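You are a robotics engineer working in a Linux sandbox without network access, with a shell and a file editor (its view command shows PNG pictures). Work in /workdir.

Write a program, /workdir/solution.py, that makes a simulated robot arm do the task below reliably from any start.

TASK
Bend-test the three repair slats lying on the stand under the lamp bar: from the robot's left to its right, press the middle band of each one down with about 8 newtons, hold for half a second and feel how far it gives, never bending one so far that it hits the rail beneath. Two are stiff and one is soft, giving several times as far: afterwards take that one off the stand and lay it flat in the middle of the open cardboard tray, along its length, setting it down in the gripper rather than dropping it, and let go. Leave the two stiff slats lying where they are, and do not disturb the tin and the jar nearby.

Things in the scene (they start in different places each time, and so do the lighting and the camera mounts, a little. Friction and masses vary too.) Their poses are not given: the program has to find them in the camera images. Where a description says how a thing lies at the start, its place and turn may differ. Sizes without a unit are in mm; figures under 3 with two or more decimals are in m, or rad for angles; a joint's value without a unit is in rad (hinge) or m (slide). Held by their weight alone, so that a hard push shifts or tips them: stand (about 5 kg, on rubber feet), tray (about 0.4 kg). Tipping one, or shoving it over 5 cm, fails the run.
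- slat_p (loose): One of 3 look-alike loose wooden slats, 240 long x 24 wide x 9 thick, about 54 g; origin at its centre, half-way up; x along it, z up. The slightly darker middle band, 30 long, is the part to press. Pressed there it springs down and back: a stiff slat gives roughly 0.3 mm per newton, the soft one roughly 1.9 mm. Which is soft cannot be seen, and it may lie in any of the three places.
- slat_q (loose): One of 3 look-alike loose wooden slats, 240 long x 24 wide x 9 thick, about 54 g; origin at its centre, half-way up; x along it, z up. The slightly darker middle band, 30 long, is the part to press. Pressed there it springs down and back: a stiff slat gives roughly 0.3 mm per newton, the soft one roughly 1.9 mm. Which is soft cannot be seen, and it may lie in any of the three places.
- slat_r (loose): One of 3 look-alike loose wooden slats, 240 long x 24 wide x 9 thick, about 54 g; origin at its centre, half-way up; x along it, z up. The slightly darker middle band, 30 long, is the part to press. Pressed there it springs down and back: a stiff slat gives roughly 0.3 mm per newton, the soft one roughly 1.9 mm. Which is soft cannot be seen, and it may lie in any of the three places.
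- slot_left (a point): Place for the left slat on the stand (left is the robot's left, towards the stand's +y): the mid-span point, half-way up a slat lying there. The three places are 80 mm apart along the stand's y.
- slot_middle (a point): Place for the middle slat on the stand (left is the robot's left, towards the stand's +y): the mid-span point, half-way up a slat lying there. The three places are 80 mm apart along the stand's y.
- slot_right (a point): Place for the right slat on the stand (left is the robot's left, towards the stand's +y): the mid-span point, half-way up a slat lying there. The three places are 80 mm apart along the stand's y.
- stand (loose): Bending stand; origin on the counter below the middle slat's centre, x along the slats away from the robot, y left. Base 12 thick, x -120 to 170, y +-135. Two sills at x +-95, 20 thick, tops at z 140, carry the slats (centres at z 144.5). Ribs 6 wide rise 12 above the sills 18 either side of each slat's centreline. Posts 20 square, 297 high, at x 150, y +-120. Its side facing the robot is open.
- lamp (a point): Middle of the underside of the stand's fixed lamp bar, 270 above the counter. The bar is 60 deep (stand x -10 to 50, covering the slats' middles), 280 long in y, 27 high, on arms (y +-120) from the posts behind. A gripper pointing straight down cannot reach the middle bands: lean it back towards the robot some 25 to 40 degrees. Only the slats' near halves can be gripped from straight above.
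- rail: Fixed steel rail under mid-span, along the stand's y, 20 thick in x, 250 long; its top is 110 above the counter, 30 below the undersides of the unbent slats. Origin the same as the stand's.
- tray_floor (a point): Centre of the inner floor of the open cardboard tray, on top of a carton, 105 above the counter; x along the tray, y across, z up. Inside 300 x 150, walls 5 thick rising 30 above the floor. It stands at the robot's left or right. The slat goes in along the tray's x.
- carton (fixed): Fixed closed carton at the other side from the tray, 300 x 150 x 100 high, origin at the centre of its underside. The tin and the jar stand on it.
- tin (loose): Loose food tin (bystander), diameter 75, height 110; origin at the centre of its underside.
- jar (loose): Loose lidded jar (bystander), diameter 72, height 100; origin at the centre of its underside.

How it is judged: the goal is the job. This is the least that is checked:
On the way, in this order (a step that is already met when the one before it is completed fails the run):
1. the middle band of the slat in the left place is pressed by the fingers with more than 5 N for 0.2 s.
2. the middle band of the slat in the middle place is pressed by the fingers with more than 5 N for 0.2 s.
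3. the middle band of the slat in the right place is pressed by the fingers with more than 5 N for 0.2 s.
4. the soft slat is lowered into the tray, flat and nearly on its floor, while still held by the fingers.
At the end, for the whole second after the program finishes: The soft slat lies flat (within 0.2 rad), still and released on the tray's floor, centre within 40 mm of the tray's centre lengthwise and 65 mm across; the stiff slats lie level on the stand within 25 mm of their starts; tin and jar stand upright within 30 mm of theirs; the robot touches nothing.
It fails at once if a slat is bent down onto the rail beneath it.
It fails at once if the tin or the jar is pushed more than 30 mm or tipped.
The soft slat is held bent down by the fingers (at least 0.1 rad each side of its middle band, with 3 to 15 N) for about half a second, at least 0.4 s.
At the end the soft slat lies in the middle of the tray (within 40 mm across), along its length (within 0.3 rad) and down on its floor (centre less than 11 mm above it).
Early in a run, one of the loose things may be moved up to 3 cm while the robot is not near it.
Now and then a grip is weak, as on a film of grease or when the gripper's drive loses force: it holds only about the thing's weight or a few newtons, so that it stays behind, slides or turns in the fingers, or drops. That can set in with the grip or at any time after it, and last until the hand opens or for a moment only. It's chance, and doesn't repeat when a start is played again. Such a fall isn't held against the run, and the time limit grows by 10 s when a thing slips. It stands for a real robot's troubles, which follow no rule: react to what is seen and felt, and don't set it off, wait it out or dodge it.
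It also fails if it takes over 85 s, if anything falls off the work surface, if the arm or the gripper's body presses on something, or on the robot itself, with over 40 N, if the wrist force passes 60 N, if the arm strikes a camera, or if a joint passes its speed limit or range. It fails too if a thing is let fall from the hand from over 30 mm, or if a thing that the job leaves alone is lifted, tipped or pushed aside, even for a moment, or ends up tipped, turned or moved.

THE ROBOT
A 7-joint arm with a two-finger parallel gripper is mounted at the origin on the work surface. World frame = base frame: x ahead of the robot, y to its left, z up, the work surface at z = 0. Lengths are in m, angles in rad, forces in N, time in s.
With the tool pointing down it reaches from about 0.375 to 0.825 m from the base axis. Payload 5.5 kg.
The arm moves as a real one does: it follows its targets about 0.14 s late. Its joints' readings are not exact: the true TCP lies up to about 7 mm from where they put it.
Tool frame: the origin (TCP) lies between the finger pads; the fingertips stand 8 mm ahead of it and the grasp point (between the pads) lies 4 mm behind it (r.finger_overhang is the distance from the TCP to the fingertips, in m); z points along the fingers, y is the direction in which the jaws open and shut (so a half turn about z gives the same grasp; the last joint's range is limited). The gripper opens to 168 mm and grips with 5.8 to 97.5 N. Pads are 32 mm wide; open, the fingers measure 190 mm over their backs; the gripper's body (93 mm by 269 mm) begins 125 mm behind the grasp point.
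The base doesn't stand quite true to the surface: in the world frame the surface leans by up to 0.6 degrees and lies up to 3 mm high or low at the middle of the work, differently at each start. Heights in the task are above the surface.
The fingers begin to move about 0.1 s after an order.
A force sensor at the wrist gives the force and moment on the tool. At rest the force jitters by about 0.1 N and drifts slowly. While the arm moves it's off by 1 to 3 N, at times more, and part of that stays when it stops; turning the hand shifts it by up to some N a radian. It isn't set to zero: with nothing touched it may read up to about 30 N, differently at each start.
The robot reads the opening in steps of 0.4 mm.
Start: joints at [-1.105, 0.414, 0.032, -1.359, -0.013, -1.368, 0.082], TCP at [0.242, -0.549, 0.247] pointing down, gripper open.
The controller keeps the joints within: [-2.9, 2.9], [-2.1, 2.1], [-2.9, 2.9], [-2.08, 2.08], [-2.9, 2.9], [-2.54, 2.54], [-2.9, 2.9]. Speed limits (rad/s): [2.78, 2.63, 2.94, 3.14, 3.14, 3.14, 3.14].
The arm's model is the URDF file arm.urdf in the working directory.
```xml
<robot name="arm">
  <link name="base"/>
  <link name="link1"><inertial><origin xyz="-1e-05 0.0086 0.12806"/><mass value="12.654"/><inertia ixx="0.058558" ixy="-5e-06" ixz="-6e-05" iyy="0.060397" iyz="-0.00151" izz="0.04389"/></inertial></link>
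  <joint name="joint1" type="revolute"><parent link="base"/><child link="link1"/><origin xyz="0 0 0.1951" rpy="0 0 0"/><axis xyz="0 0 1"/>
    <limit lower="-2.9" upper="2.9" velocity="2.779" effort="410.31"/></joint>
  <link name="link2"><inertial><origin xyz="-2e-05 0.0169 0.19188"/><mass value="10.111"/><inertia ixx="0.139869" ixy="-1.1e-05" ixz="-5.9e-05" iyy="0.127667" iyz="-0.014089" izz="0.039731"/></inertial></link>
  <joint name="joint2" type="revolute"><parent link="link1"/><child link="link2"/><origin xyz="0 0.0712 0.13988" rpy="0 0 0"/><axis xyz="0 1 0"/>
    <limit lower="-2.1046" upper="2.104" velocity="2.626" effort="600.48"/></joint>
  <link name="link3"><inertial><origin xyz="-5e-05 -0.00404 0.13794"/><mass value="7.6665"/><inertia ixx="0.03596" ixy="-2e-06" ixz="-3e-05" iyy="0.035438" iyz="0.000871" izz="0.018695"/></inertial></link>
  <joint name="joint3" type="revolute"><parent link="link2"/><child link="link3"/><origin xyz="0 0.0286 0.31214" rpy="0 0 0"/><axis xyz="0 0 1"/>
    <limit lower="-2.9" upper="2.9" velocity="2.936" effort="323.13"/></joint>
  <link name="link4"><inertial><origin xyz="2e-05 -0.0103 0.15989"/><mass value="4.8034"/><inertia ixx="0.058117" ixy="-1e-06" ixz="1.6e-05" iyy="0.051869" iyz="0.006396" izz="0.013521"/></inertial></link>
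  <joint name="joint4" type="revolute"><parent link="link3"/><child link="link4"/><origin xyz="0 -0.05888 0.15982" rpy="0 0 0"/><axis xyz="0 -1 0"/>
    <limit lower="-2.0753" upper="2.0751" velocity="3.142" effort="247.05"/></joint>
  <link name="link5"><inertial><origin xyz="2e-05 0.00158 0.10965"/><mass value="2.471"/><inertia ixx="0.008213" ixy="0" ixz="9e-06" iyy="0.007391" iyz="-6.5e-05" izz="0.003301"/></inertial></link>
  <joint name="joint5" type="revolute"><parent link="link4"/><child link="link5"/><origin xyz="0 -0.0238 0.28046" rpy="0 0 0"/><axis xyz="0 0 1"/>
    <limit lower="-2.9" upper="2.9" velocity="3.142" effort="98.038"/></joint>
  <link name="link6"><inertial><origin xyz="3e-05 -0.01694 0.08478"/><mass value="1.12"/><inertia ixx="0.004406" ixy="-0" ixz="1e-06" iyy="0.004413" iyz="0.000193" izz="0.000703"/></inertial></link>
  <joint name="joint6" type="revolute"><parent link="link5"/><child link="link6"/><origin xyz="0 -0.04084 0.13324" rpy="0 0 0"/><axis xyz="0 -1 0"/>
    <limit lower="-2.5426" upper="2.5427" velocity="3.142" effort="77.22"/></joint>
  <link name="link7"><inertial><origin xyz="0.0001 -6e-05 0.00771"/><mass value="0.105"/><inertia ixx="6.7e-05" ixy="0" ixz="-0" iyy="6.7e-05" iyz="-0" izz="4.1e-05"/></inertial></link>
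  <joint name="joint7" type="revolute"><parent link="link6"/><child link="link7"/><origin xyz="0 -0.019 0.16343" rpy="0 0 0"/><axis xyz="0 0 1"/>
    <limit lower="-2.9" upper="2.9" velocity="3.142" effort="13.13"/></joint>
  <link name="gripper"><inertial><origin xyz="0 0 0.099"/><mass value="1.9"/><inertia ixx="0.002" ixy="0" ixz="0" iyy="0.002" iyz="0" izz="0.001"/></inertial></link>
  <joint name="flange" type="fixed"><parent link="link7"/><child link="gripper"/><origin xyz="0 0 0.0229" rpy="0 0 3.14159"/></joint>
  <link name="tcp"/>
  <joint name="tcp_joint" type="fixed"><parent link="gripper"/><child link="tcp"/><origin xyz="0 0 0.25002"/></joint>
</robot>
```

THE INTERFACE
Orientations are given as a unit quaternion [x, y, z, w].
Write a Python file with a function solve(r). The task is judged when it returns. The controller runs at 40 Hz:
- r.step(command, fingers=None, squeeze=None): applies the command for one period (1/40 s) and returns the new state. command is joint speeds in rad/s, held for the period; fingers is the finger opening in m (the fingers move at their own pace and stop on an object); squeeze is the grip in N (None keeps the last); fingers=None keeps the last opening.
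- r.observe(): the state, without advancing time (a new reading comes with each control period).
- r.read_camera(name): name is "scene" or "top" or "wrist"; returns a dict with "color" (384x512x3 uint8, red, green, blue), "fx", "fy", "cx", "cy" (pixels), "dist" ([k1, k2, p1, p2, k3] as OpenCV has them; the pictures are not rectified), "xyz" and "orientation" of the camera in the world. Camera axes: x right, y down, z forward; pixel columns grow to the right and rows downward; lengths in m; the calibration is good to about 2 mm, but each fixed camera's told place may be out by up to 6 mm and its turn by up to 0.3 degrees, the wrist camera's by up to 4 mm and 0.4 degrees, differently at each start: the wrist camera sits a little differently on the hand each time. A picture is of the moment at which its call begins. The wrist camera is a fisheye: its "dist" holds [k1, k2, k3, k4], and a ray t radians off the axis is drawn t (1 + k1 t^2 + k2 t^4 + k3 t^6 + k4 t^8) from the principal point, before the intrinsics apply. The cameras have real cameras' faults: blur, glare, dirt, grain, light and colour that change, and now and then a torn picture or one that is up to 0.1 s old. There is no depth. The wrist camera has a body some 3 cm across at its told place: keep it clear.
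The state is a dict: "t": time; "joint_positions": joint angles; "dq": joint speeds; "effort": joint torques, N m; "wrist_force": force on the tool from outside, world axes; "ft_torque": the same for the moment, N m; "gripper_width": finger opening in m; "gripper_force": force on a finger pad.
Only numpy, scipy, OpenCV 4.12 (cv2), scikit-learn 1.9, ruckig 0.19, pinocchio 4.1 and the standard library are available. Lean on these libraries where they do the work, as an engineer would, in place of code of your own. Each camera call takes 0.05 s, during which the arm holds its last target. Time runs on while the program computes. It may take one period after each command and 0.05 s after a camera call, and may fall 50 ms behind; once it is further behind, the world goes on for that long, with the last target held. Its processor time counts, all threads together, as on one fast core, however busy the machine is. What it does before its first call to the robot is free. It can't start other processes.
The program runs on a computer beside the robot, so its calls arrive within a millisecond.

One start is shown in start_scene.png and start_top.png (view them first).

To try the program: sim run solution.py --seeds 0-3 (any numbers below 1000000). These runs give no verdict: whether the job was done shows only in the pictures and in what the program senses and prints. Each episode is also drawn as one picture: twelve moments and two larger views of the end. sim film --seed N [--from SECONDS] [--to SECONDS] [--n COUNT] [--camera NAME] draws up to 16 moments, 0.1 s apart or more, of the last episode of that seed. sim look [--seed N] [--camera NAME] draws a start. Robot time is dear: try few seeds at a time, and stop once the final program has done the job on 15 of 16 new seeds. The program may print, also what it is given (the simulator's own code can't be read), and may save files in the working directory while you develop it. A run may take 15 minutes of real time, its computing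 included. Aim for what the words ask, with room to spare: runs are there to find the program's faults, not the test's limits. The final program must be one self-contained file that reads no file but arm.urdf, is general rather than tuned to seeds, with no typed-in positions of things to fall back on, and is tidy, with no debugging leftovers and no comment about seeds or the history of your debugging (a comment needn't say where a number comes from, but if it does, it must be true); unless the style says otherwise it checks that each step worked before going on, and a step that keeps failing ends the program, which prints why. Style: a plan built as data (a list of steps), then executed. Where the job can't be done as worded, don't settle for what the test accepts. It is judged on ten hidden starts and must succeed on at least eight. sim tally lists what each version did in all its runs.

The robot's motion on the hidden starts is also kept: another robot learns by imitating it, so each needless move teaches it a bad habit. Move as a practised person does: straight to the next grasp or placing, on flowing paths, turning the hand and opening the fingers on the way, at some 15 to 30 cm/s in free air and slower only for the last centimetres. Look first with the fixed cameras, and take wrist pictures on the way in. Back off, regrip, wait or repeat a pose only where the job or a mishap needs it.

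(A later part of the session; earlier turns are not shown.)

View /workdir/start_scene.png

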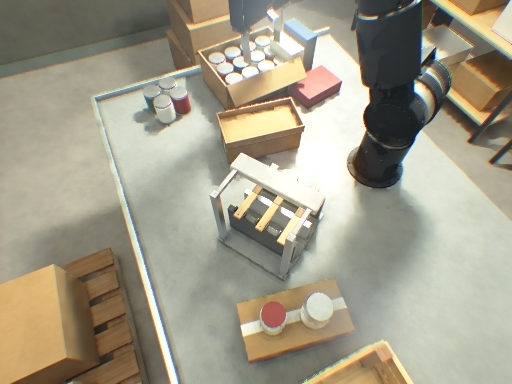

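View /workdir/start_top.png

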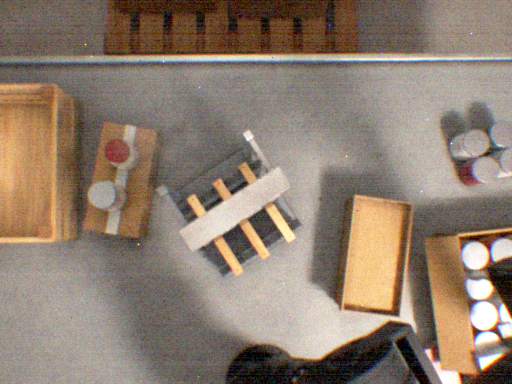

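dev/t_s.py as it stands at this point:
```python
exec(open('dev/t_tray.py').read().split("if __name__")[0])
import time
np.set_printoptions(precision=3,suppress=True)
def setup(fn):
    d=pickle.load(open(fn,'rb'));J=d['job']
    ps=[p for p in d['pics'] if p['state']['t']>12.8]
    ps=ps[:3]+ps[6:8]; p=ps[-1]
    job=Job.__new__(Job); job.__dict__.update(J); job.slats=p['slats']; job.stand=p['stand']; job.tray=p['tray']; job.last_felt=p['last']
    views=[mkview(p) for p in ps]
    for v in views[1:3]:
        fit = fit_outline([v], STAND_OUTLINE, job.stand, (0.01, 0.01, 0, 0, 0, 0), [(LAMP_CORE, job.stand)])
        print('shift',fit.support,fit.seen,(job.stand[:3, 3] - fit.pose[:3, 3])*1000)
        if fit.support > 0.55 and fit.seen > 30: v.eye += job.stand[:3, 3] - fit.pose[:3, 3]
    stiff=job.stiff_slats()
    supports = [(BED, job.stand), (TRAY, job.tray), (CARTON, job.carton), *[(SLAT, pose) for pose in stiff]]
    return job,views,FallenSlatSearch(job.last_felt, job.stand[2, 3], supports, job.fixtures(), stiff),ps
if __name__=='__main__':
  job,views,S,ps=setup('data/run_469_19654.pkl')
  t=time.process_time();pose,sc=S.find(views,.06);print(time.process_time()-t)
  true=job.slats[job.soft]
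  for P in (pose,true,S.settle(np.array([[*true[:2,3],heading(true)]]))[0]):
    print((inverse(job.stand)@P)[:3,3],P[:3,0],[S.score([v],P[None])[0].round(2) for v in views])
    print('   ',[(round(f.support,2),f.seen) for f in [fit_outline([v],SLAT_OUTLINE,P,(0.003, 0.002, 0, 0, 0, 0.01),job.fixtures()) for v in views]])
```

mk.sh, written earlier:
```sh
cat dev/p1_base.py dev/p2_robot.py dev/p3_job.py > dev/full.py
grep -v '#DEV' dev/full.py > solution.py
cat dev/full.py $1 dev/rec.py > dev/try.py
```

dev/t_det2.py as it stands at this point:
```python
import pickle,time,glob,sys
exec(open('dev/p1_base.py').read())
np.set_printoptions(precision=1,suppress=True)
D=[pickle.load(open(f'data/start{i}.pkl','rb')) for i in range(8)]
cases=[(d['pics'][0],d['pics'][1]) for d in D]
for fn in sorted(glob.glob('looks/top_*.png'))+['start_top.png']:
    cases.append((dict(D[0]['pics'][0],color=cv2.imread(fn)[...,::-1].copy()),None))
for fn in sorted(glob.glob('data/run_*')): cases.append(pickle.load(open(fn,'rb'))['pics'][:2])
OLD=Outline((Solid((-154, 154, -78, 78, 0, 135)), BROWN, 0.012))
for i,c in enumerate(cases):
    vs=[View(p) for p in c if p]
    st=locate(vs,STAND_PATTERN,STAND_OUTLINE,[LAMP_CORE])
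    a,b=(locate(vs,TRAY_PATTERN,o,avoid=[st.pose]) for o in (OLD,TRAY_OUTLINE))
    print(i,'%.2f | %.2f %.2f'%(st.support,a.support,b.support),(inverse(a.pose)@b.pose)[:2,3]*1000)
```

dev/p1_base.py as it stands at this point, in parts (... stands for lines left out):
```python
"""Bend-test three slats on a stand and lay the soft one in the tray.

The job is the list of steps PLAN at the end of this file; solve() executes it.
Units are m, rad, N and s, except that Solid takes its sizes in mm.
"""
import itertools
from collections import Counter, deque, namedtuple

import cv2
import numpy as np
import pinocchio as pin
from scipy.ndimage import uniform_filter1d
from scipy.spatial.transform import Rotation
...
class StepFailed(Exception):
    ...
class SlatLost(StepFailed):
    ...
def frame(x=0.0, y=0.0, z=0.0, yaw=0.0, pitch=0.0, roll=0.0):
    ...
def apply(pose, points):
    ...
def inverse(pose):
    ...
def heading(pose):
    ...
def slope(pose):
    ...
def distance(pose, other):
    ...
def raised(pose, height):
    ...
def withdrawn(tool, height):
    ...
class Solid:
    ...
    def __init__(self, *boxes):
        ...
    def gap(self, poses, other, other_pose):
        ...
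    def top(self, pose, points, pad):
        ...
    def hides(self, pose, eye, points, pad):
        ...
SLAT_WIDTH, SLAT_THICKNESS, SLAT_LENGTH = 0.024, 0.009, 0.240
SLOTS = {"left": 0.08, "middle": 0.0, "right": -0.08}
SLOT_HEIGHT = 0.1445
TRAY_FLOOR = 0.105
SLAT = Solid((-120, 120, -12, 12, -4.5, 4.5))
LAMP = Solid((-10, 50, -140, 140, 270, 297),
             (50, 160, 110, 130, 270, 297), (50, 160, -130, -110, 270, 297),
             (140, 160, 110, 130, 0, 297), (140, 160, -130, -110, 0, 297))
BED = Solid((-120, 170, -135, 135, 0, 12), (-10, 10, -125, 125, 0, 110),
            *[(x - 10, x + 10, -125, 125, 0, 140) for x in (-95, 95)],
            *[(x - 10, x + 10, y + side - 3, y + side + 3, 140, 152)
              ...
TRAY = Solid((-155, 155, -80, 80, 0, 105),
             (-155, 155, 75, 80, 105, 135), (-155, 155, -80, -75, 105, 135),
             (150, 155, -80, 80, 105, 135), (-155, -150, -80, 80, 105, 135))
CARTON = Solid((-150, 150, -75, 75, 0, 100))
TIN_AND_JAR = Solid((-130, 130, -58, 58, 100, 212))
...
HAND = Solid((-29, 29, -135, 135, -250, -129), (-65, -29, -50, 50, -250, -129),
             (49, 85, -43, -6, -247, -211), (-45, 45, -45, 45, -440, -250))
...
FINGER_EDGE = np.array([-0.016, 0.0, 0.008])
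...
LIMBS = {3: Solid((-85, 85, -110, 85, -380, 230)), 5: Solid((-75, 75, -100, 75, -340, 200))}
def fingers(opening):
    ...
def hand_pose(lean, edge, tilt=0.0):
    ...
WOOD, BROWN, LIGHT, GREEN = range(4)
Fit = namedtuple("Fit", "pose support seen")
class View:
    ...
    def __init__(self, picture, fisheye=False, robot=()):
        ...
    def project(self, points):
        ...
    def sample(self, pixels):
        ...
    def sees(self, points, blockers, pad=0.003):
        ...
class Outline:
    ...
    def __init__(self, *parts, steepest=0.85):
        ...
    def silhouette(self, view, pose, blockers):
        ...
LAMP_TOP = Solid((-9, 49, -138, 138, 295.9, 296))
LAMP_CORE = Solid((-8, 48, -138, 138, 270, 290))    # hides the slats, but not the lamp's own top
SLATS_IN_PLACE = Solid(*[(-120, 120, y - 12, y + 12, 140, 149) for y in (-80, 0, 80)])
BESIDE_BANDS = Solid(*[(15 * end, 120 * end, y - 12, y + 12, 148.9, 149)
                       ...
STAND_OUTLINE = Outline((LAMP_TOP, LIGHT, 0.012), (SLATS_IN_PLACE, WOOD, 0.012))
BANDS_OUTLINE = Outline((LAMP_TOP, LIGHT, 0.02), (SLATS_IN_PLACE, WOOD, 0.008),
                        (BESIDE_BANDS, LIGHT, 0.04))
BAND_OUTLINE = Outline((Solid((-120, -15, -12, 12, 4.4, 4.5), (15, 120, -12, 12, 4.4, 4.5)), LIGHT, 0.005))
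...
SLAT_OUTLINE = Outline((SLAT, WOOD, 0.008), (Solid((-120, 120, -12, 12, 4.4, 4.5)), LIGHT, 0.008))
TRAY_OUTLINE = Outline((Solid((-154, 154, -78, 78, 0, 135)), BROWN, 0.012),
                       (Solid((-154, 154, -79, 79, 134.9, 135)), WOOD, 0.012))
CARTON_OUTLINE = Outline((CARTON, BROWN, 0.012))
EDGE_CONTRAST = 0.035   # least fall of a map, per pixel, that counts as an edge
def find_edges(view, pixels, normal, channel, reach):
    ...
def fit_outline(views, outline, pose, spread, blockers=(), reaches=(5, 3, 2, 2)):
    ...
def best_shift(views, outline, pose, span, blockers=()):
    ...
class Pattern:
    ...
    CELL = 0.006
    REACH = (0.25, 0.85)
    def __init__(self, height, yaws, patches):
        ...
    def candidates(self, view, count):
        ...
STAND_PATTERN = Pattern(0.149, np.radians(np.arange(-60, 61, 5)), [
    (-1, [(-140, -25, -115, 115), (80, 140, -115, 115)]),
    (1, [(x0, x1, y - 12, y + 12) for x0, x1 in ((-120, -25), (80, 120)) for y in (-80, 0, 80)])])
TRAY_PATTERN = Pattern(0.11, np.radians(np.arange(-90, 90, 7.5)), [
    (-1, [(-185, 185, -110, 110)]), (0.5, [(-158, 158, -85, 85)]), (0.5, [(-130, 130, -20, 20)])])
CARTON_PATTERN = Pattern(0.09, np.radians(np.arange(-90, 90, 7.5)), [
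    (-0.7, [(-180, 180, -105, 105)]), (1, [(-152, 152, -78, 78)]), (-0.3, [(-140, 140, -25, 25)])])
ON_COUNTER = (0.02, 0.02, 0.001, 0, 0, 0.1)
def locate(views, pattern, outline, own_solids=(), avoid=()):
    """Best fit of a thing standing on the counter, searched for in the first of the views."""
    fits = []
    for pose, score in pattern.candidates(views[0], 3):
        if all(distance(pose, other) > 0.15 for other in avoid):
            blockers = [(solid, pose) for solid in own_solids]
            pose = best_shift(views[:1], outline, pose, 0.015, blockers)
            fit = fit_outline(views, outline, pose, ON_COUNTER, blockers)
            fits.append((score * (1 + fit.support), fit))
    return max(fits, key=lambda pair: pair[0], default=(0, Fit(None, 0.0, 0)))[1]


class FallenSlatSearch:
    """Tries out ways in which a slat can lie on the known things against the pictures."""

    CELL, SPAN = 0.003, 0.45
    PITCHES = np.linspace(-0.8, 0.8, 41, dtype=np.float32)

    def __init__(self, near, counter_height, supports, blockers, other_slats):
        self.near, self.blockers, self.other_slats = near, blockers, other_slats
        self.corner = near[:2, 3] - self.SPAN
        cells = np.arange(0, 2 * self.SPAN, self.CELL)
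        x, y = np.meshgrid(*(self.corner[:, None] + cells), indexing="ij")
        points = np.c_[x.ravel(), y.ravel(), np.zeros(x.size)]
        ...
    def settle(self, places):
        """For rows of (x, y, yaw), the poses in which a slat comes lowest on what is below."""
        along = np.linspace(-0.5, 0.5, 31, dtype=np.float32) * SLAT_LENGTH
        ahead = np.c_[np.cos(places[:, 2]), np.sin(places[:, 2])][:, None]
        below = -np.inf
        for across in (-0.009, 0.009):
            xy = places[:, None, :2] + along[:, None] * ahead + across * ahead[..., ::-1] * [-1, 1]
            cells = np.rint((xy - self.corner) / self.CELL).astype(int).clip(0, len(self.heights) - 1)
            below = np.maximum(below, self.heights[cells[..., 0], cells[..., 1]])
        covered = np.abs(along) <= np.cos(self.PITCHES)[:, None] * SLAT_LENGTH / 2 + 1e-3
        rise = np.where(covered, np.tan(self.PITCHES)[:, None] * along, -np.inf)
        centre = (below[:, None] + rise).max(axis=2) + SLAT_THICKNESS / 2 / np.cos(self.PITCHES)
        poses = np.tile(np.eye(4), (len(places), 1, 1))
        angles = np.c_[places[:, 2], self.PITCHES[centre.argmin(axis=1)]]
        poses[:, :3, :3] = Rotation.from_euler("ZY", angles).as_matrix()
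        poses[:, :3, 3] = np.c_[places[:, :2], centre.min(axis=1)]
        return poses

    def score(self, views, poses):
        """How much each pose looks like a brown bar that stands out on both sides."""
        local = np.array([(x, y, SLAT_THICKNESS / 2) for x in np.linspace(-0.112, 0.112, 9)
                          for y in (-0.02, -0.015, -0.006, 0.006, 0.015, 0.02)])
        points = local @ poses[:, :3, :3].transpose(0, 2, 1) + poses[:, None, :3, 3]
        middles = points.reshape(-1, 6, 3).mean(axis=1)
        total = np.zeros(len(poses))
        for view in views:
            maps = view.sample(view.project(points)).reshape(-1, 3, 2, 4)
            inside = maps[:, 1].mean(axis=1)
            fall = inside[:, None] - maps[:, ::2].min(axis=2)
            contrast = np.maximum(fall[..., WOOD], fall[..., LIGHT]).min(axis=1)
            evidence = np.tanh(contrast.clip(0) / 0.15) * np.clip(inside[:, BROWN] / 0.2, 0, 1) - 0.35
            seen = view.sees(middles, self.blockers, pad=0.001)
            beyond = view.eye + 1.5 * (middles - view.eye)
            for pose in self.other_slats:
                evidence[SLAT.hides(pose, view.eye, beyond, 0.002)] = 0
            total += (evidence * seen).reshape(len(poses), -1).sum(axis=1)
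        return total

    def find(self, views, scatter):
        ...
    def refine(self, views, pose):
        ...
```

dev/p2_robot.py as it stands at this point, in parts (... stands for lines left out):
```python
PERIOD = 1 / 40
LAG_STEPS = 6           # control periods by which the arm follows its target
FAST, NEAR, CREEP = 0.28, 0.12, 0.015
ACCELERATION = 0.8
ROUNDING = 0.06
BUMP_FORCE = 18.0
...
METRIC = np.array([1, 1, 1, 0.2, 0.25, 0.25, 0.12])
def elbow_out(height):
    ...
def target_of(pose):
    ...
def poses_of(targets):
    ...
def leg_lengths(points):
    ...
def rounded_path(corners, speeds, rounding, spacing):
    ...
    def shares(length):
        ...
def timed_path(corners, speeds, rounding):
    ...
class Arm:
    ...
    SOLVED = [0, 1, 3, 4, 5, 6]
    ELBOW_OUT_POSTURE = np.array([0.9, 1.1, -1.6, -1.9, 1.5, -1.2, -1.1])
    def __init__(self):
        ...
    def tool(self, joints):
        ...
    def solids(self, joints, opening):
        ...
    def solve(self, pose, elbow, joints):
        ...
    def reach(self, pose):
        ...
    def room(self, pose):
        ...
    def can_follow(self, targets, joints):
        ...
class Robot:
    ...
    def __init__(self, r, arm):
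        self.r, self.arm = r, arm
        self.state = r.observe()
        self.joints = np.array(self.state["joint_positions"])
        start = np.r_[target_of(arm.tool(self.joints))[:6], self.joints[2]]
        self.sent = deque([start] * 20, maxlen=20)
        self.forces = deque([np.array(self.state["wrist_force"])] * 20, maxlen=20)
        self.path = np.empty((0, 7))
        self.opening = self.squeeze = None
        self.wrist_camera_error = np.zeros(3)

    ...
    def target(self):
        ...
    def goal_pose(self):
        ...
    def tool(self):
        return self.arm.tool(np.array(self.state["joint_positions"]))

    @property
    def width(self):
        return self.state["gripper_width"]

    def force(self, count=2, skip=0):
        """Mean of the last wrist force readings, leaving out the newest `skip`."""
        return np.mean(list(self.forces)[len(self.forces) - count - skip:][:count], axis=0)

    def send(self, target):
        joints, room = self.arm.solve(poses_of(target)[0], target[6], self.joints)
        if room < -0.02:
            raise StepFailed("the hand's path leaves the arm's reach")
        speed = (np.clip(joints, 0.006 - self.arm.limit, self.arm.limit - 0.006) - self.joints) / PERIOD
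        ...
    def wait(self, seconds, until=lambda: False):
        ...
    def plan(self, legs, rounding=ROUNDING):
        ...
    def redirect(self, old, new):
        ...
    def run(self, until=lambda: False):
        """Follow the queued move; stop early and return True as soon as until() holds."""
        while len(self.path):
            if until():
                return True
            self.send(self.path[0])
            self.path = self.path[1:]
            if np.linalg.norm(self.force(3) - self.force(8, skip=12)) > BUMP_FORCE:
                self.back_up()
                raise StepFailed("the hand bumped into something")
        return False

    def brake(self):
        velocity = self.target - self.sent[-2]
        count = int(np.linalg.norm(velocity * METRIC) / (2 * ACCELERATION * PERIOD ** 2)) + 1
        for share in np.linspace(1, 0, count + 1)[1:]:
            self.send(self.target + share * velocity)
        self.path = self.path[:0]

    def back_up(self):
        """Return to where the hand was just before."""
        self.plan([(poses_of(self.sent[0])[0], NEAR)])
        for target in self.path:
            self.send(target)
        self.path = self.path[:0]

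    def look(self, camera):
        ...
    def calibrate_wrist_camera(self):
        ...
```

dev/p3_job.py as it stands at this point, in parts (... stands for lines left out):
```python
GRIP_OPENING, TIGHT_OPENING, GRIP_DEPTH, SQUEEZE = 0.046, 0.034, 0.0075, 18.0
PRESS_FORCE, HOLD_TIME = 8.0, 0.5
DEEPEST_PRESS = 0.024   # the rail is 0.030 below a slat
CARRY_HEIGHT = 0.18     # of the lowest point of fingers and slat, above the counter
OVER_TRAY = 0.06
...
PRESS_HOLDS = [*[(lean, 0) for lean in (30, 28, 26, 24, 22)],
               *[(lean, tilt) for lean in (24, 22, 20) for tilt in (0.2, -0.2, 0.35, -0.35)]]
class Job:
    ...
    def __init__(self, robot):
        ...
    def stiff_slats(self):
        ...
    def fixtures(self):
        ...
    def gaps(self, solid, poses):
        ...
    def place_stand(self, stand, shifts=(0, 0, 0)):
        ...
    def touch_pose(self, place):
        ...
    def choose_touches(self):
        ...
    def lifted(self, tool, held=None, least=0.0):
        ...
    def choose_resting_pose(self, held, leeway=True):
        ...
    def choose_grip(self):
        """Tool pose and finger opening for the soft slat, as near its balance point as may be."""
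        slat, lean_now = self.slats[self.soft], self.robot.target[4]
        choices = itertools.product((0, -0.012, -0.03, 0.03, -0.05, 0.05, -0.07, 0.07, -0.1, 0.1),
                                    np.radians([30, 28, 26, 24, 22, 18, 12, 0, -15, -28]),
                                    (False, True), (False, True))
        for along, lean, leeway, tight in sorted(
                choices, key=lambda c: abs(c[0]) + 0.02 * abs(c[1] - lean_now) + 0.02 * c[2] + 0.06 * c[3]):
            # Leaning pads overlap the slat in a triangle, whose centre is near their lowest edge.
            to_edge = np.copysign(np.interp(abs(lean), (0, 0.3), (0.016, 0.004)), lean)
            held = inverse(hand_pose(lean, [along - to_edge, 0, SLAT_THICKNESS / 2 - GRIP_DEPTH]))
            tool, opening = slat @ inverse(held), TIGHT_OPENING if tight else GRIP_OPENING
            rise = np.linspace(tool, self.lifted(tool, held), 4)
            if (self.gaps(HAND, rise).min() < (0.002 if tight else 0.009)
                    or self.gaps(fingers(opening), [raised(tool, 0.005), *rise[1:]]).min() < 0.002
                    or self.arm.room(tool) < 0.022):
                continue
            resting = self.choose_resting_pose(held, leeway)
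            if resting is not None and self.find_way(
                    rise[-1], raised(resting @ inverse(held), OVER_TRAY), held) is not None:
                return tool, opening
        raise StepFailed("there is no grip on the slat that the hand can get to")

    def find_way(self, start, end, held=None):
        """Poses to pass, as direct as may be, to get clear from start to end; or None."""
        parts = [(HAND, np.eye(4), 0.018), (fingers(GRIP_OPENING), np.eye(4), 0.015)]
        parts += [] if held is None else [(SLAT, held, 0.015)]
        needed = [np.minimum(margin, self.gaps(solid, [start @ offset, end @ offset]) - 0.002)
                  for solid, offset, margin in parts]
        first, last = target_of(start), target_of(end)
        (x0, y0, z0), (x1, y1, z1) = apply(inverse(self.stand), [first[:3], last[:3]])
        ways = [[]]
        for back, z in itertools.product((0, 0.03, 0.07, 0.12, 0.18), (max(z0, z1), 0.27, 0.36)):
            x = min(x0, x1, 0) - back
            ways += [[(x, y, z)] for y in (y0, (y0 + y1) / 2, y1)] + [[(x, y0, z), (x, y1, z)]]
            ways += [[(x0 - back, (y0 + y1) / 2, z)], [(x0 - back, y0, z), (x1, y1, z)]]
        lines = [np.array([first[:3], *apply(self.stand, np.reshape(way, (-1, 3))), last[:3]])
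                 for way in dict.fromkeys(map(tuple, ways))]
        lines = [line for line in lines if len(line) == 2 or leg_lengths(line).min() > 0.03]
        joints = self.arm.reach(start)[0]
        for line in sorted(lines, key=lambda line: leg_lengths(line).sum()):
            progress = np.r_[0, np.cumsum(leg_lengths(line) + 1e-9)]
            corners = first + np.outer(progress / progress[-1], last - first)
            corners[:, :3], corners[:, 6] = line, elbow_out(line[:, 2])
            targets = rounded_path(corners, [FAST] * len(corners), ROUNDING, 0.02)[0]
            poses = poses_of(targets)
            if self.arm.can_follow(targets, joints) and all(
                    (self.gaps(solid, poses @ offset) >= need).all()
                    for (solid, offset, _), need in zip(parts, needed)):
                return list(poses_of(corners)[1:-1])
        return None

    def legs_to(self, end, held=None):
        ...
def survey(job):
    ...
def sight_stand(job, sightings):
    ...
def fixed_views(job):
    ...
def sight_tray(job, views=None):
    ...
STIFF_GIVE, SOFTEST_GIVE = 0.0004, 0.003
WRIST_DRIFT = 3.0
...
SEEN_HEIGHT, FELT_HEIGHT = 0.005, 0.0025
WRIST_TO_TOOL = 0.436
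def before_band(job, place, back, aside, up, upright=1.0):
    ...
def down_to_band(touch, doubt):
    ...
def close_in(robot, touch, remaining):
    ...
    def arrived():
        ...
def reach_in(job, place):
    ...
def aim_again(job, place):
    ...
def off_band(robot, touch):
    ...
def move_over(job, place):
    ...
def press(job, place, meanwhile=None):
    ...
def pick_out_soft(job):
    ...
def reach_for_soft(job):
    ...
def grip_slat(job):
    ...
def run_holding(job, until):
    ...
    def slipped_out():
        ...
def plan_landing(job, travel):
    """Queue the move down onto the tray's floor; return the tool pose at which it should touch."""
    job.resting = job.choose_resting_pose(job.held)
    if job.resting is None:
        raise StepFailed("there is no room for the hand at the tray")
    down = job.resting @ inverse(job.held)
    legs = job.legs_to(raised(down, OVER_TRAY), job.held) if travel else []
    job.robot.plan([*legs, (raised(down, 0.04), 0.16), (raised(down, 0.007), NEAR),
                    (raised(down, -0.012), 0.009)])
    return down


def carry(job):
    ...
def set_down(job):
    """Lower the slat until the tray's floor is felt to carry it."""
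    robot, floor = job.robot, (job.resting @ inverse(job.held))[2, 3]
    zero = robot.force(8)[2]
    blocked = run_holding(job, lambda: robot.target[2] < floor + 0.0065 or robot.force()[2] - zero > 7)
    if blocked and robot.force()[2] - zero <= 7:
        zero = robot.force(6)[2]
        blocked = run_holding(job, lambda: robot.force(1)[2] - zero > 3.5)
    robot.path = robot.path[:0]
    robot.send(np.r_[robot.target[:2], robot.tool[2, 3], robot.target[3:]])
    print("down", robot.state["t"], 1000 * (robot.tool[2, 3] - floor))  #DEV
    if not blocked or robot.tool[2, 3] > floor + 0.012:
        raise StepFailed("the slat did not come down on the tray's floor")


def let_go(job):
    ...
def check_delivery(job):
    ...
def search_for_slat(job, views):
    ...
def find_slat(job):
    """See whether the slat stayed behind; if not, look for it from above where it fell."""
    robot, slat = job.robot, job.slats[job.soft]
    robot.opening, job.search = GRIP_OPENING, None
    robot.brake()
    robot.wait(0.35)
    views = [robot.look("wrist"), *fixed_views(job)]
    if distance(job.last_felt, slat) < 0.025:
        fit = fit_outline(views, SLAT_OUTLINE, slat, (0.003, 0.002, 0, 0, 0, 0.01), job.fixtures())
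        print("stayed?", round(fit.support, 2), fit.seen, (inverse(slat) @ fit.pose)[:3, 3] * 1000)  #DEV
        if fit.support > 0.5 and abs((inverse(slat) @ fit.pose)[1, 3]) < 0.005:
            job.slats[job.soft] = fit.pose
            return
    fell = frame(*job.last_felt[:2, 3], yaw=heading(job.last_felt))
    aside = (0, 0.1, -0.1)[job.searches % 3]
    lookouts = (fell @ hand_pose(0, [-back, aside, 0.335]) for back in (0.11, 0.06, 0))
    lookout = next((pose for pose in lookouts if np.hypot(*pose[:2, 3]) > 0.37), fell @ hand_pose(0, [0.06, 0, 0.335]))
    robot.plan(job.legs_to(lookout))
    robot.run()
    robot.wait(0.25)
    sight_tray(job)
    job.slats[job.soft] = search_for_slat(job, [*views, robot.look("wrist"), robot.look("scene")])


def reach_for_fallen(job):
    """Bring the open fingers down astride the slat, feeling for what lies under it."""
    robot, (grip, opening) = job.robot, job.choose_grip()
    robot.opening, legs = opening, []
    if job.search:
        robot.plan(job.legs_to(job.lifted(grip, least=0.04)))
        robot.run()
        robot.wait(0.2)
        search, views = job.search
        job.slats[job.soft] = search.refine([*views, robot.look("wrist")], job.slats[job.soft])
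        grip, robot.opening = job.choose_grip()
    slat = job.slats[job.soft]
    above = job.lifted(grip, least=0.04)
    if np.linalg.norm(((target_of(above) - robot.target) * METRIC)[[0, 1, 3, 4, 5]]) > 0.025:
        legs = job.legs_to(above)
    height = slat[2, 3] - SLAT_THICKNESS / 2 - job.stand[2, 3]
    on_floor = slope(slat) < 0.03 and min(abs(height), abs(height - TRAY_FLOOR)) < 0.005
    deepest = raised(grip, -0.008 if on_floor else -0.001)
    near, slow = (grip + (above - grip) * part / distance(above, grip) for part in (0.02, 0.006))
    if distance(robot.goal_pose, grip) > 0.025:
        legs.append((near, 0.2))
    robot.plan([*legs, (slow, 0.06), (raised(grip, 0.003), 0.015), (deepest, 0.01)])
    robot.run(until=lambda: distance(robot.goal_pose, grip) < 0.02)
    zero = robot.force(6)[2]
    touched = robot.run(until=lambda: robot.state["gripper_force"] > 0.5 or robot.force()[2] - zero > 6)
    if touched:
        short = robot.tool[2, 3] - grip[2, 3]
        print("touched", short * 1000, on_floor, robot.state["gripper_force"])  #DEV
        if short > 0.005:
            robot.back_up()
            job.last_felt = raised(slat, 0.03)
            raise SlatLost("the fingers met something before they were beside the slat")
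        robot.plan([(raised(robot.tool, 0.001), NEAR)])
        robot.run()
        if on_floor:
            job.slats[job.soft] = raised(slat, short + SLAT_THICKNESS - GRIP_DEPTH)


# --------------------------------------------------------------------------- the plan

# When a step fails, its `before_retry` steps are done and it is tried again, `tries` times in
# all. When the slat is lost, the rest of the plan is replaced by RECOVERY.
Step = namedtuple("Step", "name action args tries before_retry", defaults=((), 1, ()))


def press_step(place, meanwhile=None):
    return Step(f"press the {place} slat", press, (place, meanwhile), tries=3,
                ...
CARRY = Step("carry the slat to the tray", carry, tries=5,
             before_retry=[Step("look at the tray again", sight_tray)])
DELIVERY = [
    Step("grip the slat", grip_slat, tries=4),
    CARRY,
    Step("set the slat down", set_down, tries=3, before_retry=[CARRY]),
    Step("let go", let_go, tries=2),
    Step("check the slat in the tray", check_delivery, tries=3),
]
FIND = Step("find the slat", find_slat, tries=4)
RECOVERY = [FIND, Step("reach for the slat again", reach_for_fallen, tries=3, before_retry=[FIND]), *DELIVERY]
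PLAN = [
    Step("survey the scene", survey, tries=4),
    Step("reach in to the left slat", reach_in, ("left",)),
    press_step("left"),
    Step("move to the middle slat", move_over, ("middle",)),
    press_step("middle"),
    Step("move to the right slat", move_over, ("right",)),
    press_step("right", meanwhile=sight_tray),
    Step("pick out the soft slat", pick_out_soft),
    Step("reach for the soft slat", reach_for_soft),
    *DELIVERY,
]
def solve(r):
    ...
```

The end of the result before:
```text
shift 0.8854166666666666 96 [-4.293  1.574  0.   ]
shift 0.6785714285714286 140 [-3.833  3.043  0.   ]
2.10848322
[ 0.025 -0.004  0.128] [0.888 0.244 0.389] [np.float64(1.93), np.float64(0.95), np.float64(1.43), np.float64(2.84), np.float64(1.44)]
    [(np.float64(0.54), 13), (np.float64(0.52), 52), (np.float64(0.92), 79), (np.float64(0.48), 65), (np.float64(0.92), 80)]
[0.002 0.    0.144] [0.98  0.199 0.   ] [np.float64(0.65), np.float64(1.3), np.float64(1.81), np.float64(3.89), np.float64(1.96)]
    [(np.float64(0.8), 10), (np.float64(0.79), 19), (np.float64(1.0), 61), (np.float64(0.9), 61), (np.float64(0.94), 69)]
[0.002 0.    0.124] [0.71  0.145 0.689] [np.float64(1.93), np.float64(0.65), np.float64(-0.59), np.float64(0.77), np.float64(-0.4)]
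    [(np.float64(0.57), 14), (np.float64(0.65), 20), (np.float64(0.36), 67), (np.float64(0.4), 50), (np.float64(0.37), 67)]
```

```bash
cd /workdir && python3 - <<'E'
s=open('dev/p1_base.py').read()
old=s[s.index("        poses = np.tile(np.eye(4), (len(places), 1, 1))\n        angles"):s.index("        points = local @ poses")]
new='''        # From level, the slat tips to either side only for as long as its centre sinks.
        level = len(self.PITCHES) // 2
        for side in (centre[:, level:], centre[:, level::-1]):
            side[:, 1:][np.logical_or.accumulate(np.diff(side, axis=1) >= 0, axis=1)] = np.inf
        poses = np.tile(np.eye(4), (len(places), 1, 1))
        angles = np.c_[places[:, 2], self.PITCHES[centre.argmin(axis=1)]]
        poses[:, :3, :3] = Rotation.from_euler("ZY", angles).as_matrix()
        poses[:, :3, 3] = np.c_[places[:, :2], centre.min(axis=1)]
        return poses

    def score(self, views, poses):
        """How much each pose looks like a brown bar that stands out on both sides and at its ends."""
'''
s=s.replace(old,new).replace("points = local @ poses[:, :3, :3].transpose(0, 2, 1) + poses[:, None, :3, 3]","points = self.PROBES @ poses[:, :3, :3].transpose(0, 2, 1) + poses[:, None, :3, 3]")
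s=s.replace('''dtype=np.float32)

    def __init__(self, near''','''dtype=np.float32)
    # Groups of six points at the level of the slat's top: two off it, two on it, two off it.
    PROBES = np.array(
        [(x, y, 4.5) for x in np.linspace(-108, 108, 9) for y in (-20, -15, -6, 6, 15, 20)]
        + [(end * x, y, 4.5) for end in (-1, 1)
           for x, y in ((130, -5), (125, -5), (115, -6), (115, 6), (125, 5), (130, 5))]) / 1000

    def __init__(self, near''')
s=s.replace("the poses in which a slat comes lowest on what is below","the poses in which a slat comes to rest on what is below")
s=s.replace("import itertools\n","import functools\nimport itertools\n")
open('dev/p1_base.py','w').write(s)

s=open('dev/p2_robot.py').read()
s=s.replace('''deque([np.array(self.state["wrist_force"])] * 20, maxlen=20)''','''deque([np.array(self.state["wrist_force"])] * 10, maxlen=100)''')
s=s.replace('''    def force(self, count=2, skip=0):
        """Mean of the last wrist force readings, leaving out the newest `skip`."""
        return np.mean(list(self.forces)[len(self.forces) - count - skip:][:count], axis=0)
''','''    def force(self, count=2):
        """Mean of the last wrist force readings."""
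        return np.mean(list(self.forces)[-count:], axis=0)
''')
s=s.replace("self.force(3) - self.force(8, skip=12)","self.force(3) - np.median(self.forces, axis=0)")
open('dev/p2_robot.py','w').write(s)

s=open('dev/p3_job.py').read()
old=s[s.index("        slat, lean_now = "):s.index("    def find_way")]
new='''        slat, lean_now = self.slats[self.soft], self.robot.target[4]

        @functools.cache
        def lift_out(along, lean):
            """The slat's pose in the hand, the hand's way up, and its gap there."""
            # Leaning pads overlap the slat in a triangle, whose centre is near their lowest edge.
            to_edge = np.copysign(np.interp(abs(lean), (0, 0.3), (0.016, 0.004)), lean)
            held = inverse(hand_pose(lean, [along - to_edge, 0, SLAT_THICKNESS / 2 - GRIP_DEPTH]))
            tool = slat @ inverse(held)
            rise = np.linspace(tool, self.lifted(tool, held), 4)
            return held, rise, self.gaps(HAND, rise).min() if self.arm.room(tool) > 0.022 else -np.inf

        choices = itertools.product((0, -0.012, -0.03, 0.03, -0.05, 0.05, -0.07, 0.07, -0.1, 0.1),
                                    np.radians([30, 28, 26, 24, 22, 18, 12, 0, -15, -28]),
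                                    (False, True), (False, True))
        undeliverable = set()
        for along, lean, leeway, tight in sorted(
                choices, key=lambda c: abs(c[0]) + 0.02 * abs(c[1] - lean_now) + 0.02 * c[2] + 0.06 * c[3]):
            held, rise, gap = lift_out(along, lean)
            opening = TIGHT_OPENING if tight else GRIP_OPENING
            if ((along, lean, leeway) in undeliverable or gap < (0.002 if tight else 0.009)
                    or self.gaps(fingers(opening), [raised(rise[0], 0.005), *rise[1:]]).min() < 0.002):
                continue
            resting = self.choose_resting_pose(held, leeway)
            if resting is not None and self.find_way(
                    rise[-1], raised(resting @ inverse(held), OVER_TRAY), held) is not None:
                return rise[0], opening
            undeliverable |= {(along, lean, leeway), (along, lean, leeway or resting is not None)}
        raise StepFailed("there is no grip on the slat that the hand can get to")

'''
s=s.replace(old,new)
s=s.replace("(raised(down, -0.012), 0.009)","(raised(down, -0.012), 0.008)")
s=s.replace('''    print("down",''','''    for _ in range(8):
        if robot.force(1)[2] - zero > 10:
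            robot.send(robot.target + [0, 0, CREEP * PERIOD, 0, 0, 0, 0])
    print("down",''')
s=s.replace("if distance(job.last_felt, slat) < 0.025:","if distance(job.last_felt, slat) < 0.1:")
open('dev/p3_job.py','w').write(s)
E
sh dev/mk.sh; OMP_NUM_THREADS=1 python3 dev/t_s.py; cat dev/t_plan.py
```

```text
shift 0.8854166666666666 96 [-4.293  1.574  0.   ]
shift 0.6785714285714286 140 [-3.833  3.043  0.   ]
2.46510731
[-0.005 -0.001  0.144] [0.981 0.196 0.   ] [np.float64(1.93), np.float64(1.95), np.float64(2.25), np.float64(5.2), np.float64(2.98)]
    [(np.float64(0.64), 11), (np.float64(0.87), 23), (np.float64(0.98), 46), (np.float64(0.9), 58), (np.float64(0.91), 56)]
[0.002 0.    0.144] [0.98  0.199 0.   ] [np.float64(0.65), np.float64(1.95), np.float64(1.99), np.float64(5.19), np.float64(2.59)]
    [(np.float64(0.8), 10), (np.float64(0.79), 19), (np.float64(1.0), 61), (np.float64(0.9), 61), (np.float64(0.94), 69)]
[0.002 0.    0.144] [0.98  0.199 0.   ] [np.float64(0.65), np.float64(1.95), np.float64(1.99), np.float64(5.19), np.float64(2.66)]
    [(np.float64(0.8), 10), (np.float64(0.79), 19), (np.float64(1.0), 61), (np.float64(0.9), 61), (np.float64(0.94), 69)]
import pickle,time,sys
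exec(open('dev/full.py').read())
np.set_printoptions(precision=2,suppress=True,linewidth=200)
L=pickle.load(open('data/layouts.pkl','rb'))
arm=Arm()
class R:
    def __init__(s): s.q=np.array([-1.105,0.414,0.032,-1.359,-0.013,-1.368,0.082]);s.t=0;s.Q=[];s.V=[]
    def observe(s): return dict(t=s.t,joint_positions=s.q.copy(),wrist_force=np.zeros(3),gripper_width=.025,gripper_force=0)
    def step(s,c,**k): s.q=s.q+c/40;s.t+=.025;s.Q.append(s.q);s.V.append(c);return s.observe()
def sight_stand(j,s): s.append(1);return True
rng=np.random.default_rng(int(sys.argv[1]) if sys.argv[1:] else 0)
for i,(S,T,C) in enumerate(L):
    if distance(C,T)<.2 or distance(C,S)<.2: C=frame(.4,-T[1,3])
    if sys.argv[1:]: S=frame(*rng.uniform(-.021,.021,2))@S
    r=R();j=Job(Robot(r,arm));j.stand,j.tray,j.carton=S,T,C
    j.slats={p:S@frame(0,y,SLOT_HEIGHT) for p,y in SLOTS.items()}
    line=f'{i} {S[:2,3]} {heading(S):.2f} tray {(inverse(S)@T)[:2,3]} '
    try:
        j.place_stand(S,rng.uniform(-.006,.006,3));reach_in(j,'left');P=np.array([arm.tool(q) for q in r.Q]);far=[p for p in P if distance(p,P[-1])>.13]
        line+=f'{np.degrees(target_of(j.touch_pose("left"))[4:6])} t={r.t:.1f} v={np.abs(r.V).max():.1f} room={(arm.limit-np.abs(r.Q)).min():.3f} gap={1000*j.gaps(HAND,P).min():.0f},{1000*j.gaps(fingers(0),far).min():.0f} |'
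        def goto(p): j.robot.sent.append(target_of(p));j.robot.joints=r.q=arm.reach(p)[0];j.robot.state=r.observe();r.Q.clear();r.V.clear()
        def lamp(w):
            P=np.array([arm.tool(q) for q in r.Q]);return f'L{1000*min(s.gap(P,LAMP,S) for s in (HAND,fingers(w))):.0f}'
        line+=lamp(0);t=r.t
        goto(raised(j.touch_pose('left'),-.004));move_over(j,'middle');line+=' hop '+lamp(0)+f' {r.t-t:.2f}s |'
        for j.soft in SLOTS:
            goto(raised(j.touch_pose('right'),-.004))
            t0=time.process_time();g,op=j.choose_grip();t1=time.process_time();j.held=inverse(g)@j.slats[j.soft];rest=j.choose_resting_pose(j.held)
            w=j.find_way(j.lifted(g,j.held),raised(rest@inverse(j.held),OVER_TRAY),j.held);o=inverse(T)@rest
            line+=f' {np.degrees(target_of(g)[4]):.0f}/{1000*inverse(j.held)[0,3]:.0f} ({1000*o[0,3]:.0f},{1000*o[1,3]:.0f},{heading(o):.2f}) w{len(w or [])} {op*1000:.0f} {t1-t0:.2f}+'
            reach_for_soft(j);line+=lamp(op);r.Q.clear();t=r.t;plan_landing(j,True);j.robot.run(until=lambda:j.robot.target[2]<.13);line+=lamp(.024)+f' {r.t-t:.1f}s v{np.abs(r.V).max():.1f};'
    except StepFailed as e: line+=' FAIL '+str(e)
    print(line)
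```

```bash
cd /workdir && cat > dev/drop.py.in <<'E'

_drop={}
def HOOK(rec,fingers,squeeze):
    j=JOB[0]; t=rec.st['t']
    if j.held is not _drop.get('held') and DELAY: _drop.update(held=j.held,t=t+DELAY.pop(0),said=0)
    if 't' in _drop and _drop['t']<=t<_drop['t']+0.15:
        if not _drop['said']: _drop['said']=1; print('DROP',t)
        return 0.032,squeeze
    return fingers,squeeze
E
cat > dev/drop.sh <<'E'
(echo "DELAY=[$1]"; cat dev/drop.py.in) > dev/drop.py; sh dev/mk.sh dev/drop.py; sim run dev/try.py --seeds $2 | grep -v 'shifts\|stand [0-9]\|press\|pads\|survey'
E
sh dev/drop.sh 0.0,0.5,1.1 10; sh dev/drop.sh 1.5,1.0 11; sh dev/drop.sh 1.25 12
```

```text
seed 10: ran (42.89 s, 6.62 s of it while the program computed)
  peaks (forces smoothed over 0.04 s; joint_speed as a share of its limit): {'wrist_N': 31.17, 'joint_speed': 0.45}
  printed:
    tray 10.2083 0.76 215 [ 10.749 -19.199   0.   ] -0.003
    give in mm/N: left 0.46, middle 0.45, right 2.72
    grip 11.8583 0.023374 18.022263944149017
    DROP 11.8583
    12.3 s, carry the slat to the tray: the slat slipped out of the fingers
    stayed? 0.68 65 [-2.129  1.705  0.   ]
    grip 14.2833 0.023374 18.014828860759735
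    DROP 14.7833
    15.4 s, carry the slat to the tray: the slat slipped out of the fingers
    tray 17.3833 0.82 315 [-0.424 -2.34   0.   ] 0.002
    search 17.3833 22.25154995918274 [-0.03  -0.19   0.004] [0.179 0.175 0.004] -0.13499131732035838 0.0
    touched -0.7332227486143107 True 8.150046329246834
    23.4 s, reach for the slat again: the hand bumped into something
    tray 26.275 0.83 315 [ 0.075 -0.06   0.   ] -0.0
    search 26.275 19.860817193984985 [-0.031 -0.191  0.004] [0.178 0.174 0.004] -0.10257806225837404 0.0
    touched -0.7411366729865821 True 8.080247727921233
    32.4 s, reach for the slat again: the hand bumped into something
    tray 35.2583 0.83 315 [0.008 0.023 0.   ] -0.001
    search 35.2583 19.894243359565735 [-0.031 -0.19   0.004] [0.177 0.174 0.004] -0.09896122056016168 0.0
    touched -0.7507467512815561 True 8.099037747597322
    41.6 s, reach for the slat again: the hand bumped into something
    Giving up: could not reach for the slat again.
    data/run_698_19874.pkl [30.  0.] [ 0.698  0.042 -0.002] -0.12490750709769356
seed 10 drawn, picture: /workdir/pics/film_24_10.png
1 run
seed 11: ran (37.24 s, 4.37 s of it while the program computed)
  peaks (forces smoothed over 0.04 s; joint_speed as a share of its limit): {'wrist_N': 24.08, 'joint_speed': 0.42}
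  printed:
    tray 10.5417 0.62 284 [-3.637 29.025  0.   ] -0.001
    give in mm/N: left 2.72, middle 0.46, right 0.46
    grip 12.7667 0.023374 18.01859825849533
    DROP 14.2667
    14.7 s, carry the slat to the tray: the slat slipped out of the fingers
    tray 16.8667 0.79 406 [ 0.961 -0.182  0.   ] -0.001
    search 16.8667 20.391270637512207 [-0.077  0.412  0.125] [ 0.031 -0.04   0.125] -0.025440294442693568 0.11999999731779104
    grip 22.55 0.022997 13.077588803513578
    tray 23.525 0.78 72 [-2.81  0.23  0.  ] -0.015
    DROP 23.6
    24.0 s, set the slat down: the slat slipped out of the fingers
    stayed? 0.26 215 [-0.204 -3.731  0.   ]
    tray 26.3 0.76 412 [ 0.689 -0.031  0.   ] 0.013
    search 26.3 10.826103925704956 [-0.102  0.46   0.109] [-0.004 -0.001  0.109] -0.06314325606127288 0.0
    touched -3.4249799540961856 True 7.435244174484978
    32.0 s, reach for the slat again: the hand bumped into something
    stayed? 0.66 145 [0.157 0.939 0.   ]
    touched -3.4260612894000952 True 7.7460353169590235
    34.0 s, reach for the slat again: the hand bumped into something
    stayed? 0.67 145 [-0.018  0.16   0.   ]
    touched -3.408440765185372 True 8.09005540329963
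    35.9 s, reach for the slat again: the hand bumped into something
    Giving up: could not reach for the slat again.
    data/run_634_19929.pkl [30.  0.] [ 0.634 -0.008 -0.004] 0.18049060531334227
seed 11 drawn, picture: /workdir/pics/film_25_11.png
1 run
seed 12: ran (42.1 s, 6.7 s of it while the program computed)
  peaks (forces smoothed over 0.04 s; joint_speed as a share of its limit): {'wrist_N': 19.77, 'joint_speed': 0.54}
  printed:
    tray 10.4583 0.77 242 [-9.968 13.874  0.   ] 0.01
    give in mm/N: left 0.45, middle 0.46, right 2.69
    grip 12.1083 0.023374 18.021028339862823
    DROP 13.3583
    13.9 s, carry the slat to the tray: the slat slipped out of the fingers
    tray 15.9583 0.71 316 [-1.323 -0.349  0.   ] -0.011
    search 15.9583 27.576510429382324 [-0.161  0.158  0.005] [ 0.075 -0.162  0.005] 0.003910851861171926 0.0
    touched -3.0287711595664533 True 1.0024919570423663
    22.3 s, reach for the slat again: the hand bumped into something
    tray 25.1583 0.72 316 [0.04  0.022 0.   ] -0.0
    search 25.1583 24.06337571144104 [-0.162  0.156  0.005] [ 0.073 -0.163  0.005] 0.022170154582189815 0.0
    touched -3.0539957711303525 True 0.9990129730431363
    31.7 s, reach for the slat again: the hand bumped into something
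    tray 34.5083 0.72 316 [-0.21  -0.027  0.   ] 0.001
    search 34.5083 24.128222465515137 [-0.162  0.156  0.005] [ 0.072 -0.164  0.005] 0.027205223654431766 0.0
    touched -3.0357444288727167 True 1.0312424541916698
    40.8 s, reach for the slat again: the hand bumped into something
    Giving up: could not reach for the slat again.
    data/run_591_19988.pkl [30.  0.] [0.591 0.028 0.   ] -0.2610814384988234
seed 12 drawn, picture: /workdir/pics/film_26_12.png
1 run
```

```bash
cd /workdir && python3 - <<'E'
s=open('dev/p2_robot.py').read()
s=s.replace('''    def back_up(self):''','''    def ease_off(self, most):
        """End a descent that has met something, rising while the wrist reads more than `most`."""
        self.path = self.path[:0]
        self.send(np.r_[self.target[:2], self.tool[2, 3], self.target[3:]])
        self.wait(2 * PERIOD)
        for _ in range(20):
            if self.force(1)[2] > most:
                self.send(self.target + [0, 0, CREEP * PERIOD, 0, 0, 0, 0])

    def back_up(self):''')
open('dev/p2_robot.py','w').write(s)
s=open('dev/p3_job.py').read()
a=s.index("    robot.path = robot.path[:0]\n    robot.send(np.r_");b=s.index('    print("down"')
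s=s[:a]+"    robot.ease_off(zero + 10)\n"+s[b:]
a=s.index("    if touched:\n");b=s.index("\n\n# --------------------------------------------------------------------------- the plan")
s=s[:a]+'''    if touched:
        short = robot.tool[2, 3] - grip[2, 3]
        robot.ease_off(zero + 3)
        print("touched", short * 1000, on_floor, 1000 * (robot.tool[2, 3] - grip[2, 3]))  #DEV
        if short > 0.005:
            job.last_felt = raised(slat, 0.15)
            raise SlatLost("the fingers met something before they were beside the slat")
        if on_floor:
            job.slats[job.soft] = raised(slat, short + SLAT_THICKNESS - GRIP_DEPTH)
'''+s[b:]
s=s.replace("(deepest, 0.01)]","(deepest, 0.008)]")
open('dev/p3_job.py','w').write(s)
E
sh dev/drop.sh 0.5,2.0 10; sh dev/drop.sh 1.25 12; sh dev/drop.sh 0.7,1.2 13;
```

```text
seed 10: ran (35.78 s, 4.5 s of it while the program computed)
  peaks (forces smoothed over 0.04 s; joint_speed as a share of its limit): {'wrist_N': 9.53, 'joint_speed': 0.45}
  printed:
    tray 10.2083 0.76 215 [ 10.749 -19.199   0.   ] -0.003
    give in mm/N: left 0.46, middle 0.45, right 2.72
    grip 11.8583 0.023374 18.022263944149017
    DROP 12.3583
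    12.9 s, carry the slat to the tray: the slat slipped out of the fingers
    tray 14.9333 0.84 320 [-0.399 -2.348  0.   ] 0.002
    search 14.9333 21.137187957763672 [-0.036 -0.199  0.004] [0.171 0.167 0.004] 0.3144012205159602 1.4901161193847656e-08
    touched -0.4554683397678906 True -0.4034472268059043
    grip 21.2 0.023751 17.98369288444519
    DROP 23.2
    tray 23.3 0.86 104 [-4.578  0.174  0.   ] -0.002
    23.7 s, set the slat down: the slat slipped out of the fingers
    tray 25.8 0.7 296 [ 0.904 -0.358  0.   ] 0.002
    search 25.8 12.052331238985062 [-0.165 -0.398  0.11 ] [0.003 0.004 0.11 ] 0.12544895254337043 0.0
    touched -0.3878695154289624 True -0.38761144143628634
    grip 31.25 0.023751 18.000393802067265
    tray 31.675 0.94 82 [0.66  0.258 0.   ] -0.002
    down 33.45 1.0812816620541925
    check 0.73 86 [ -0.467  -0.076 110.581] 0.004
    Done: the right slat was the soft one and lies in the tray.
    data/run_698_20056.pkl [30.  0.] [ 0.698  0.042 -0.002] -0.12490750709769356
seed 10 drawn, picture: /workdir/pics/film_27_10.png
1 run
seed 12: ran (28.72 s, 2.4 s of it while the program computed)
  peaks (forces smoothed over 0.04 s; joint_speed as a share of its limit): {'wrist_N': 16.29, 'joint_speed': 0.54}
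  printed:
    tray 10.425 0.79 242 [-10.727  13.741   0.   ] 0.009
    give in mm/N: left 0.45, middle 0.46, right 2.68
    grip 12.1 0.023374 18.020398914813995
    DROP 13.35
    13.9 s, carry the slat to the tray: the slat slipped out of the fingers
    tray 15.95 0.73 316 [-0.75  -0.225  0.   ] -0.009
    search 15.95 27.245480060577393 [-0.17   0.162  0.004] [ 0.067 -0.155  0.004] 0.1045939148612699 0.0
    touched -3.170632972876449 True -3.0431607131239344
    grip 22.575 0.023751 17.987664341926575
    tray 24.475 0.82 88 [-2.428 -3.645  0.   ] 0.006
    down 26.4 -2.955153539592775
    check 0.77 98 [  2.023   3.483 106.559] -0.005
    Done: the right slat was the soft one and lies in the tray.
    data/run_591_20096.pkl [30. -0.] [0.591 0.028 0.   ] -0.2629415492178435
seed 12 drawn, picture: /workdir/pics/film_28_12.png
1 run
seed 13: ran (46.63 s, 8.91 s of it while the program computed)
  peaks (forces smoothed over 0.04 s; joint_speed as a share of its limit): {'wrist_N': 9.27, 'joint_speed': 0.43}
  printed:
    tray 10.8833 0.73 163 [ -9.139 -17.833   0.   ] -0.059
    give in mm/N: left 0.45, middle 2.78, right 0.45
    grip 12.7333 0.023374 18.022000193595886
    DROP 13.4333
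    14.0 s, carry the slat to the tray: the slat slipped out of the fingers
    tray 16.0333 0.62 264 [ -0.077 -13.826   0.   ] 0.061
    search 16.0333 6.808548748493195 [-0.102 -0.199  0.139] [0.027 0.089 0.139] 0.06452875872718533 0.0
    grip 21.7833 0.000377 0.41935467190342024
    21.8 s, grip the slat: the fingers did not get a hold on the slat
    stayed? 0.34 114 [0.732 1.065 0.   ]
    tray 23.9333 0.62 256 [-0.994 -0.287  0.   ] 0.0
    search 23.9333 10.680042073130608 [-0.1   -0.353  0.139] [ 0.032 -0.066  0.139] 0.13100990734882345 0.0
    grip 29.7583 0.000377 0.0
    29.8 s, grip the slat: the fingers did not get a hold on the slat
    stayed? 0.29 136 [-1.967  1.253  0.   ]
    tray 31.9083 0.68 259 [0.92  4.377 0.   ] 0.01
    search 31.9083 5.423772573471069 [-0.108 -0.35   0.139] [ 0.022 -0.067  0.139] 0.1250018023119832 1.4901161193847656e-08
    grip 37.5083 0.000377 0.0
    37.5 s, grip the slat: the fingers did not get a hold on the slat
    stayed? 0.24 140 [3.576 1.579 0.   ]
    tray 39.6583 0.68 269 [ 1.422 -0.1    0.   ] -0.002
    search 39.6583 4.634771943092346 [-0.106 -0.351  0.139] [ 0.023 -0.068  0.139] 0.08536378507100946 0.0
    grip 45.3083 0.000377 0.0
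    45.3 s, grip the slat: the fingers did not get a hold on the slat
    Giving up: could not grip the slat.
    data/run_644_20161.pkl [30. -0.] [ 0.644  0.019 -0.003] 0.10085803985023155
seed 13 drawn, picture: /workdir/pics/film_29_13.png
1 run
```

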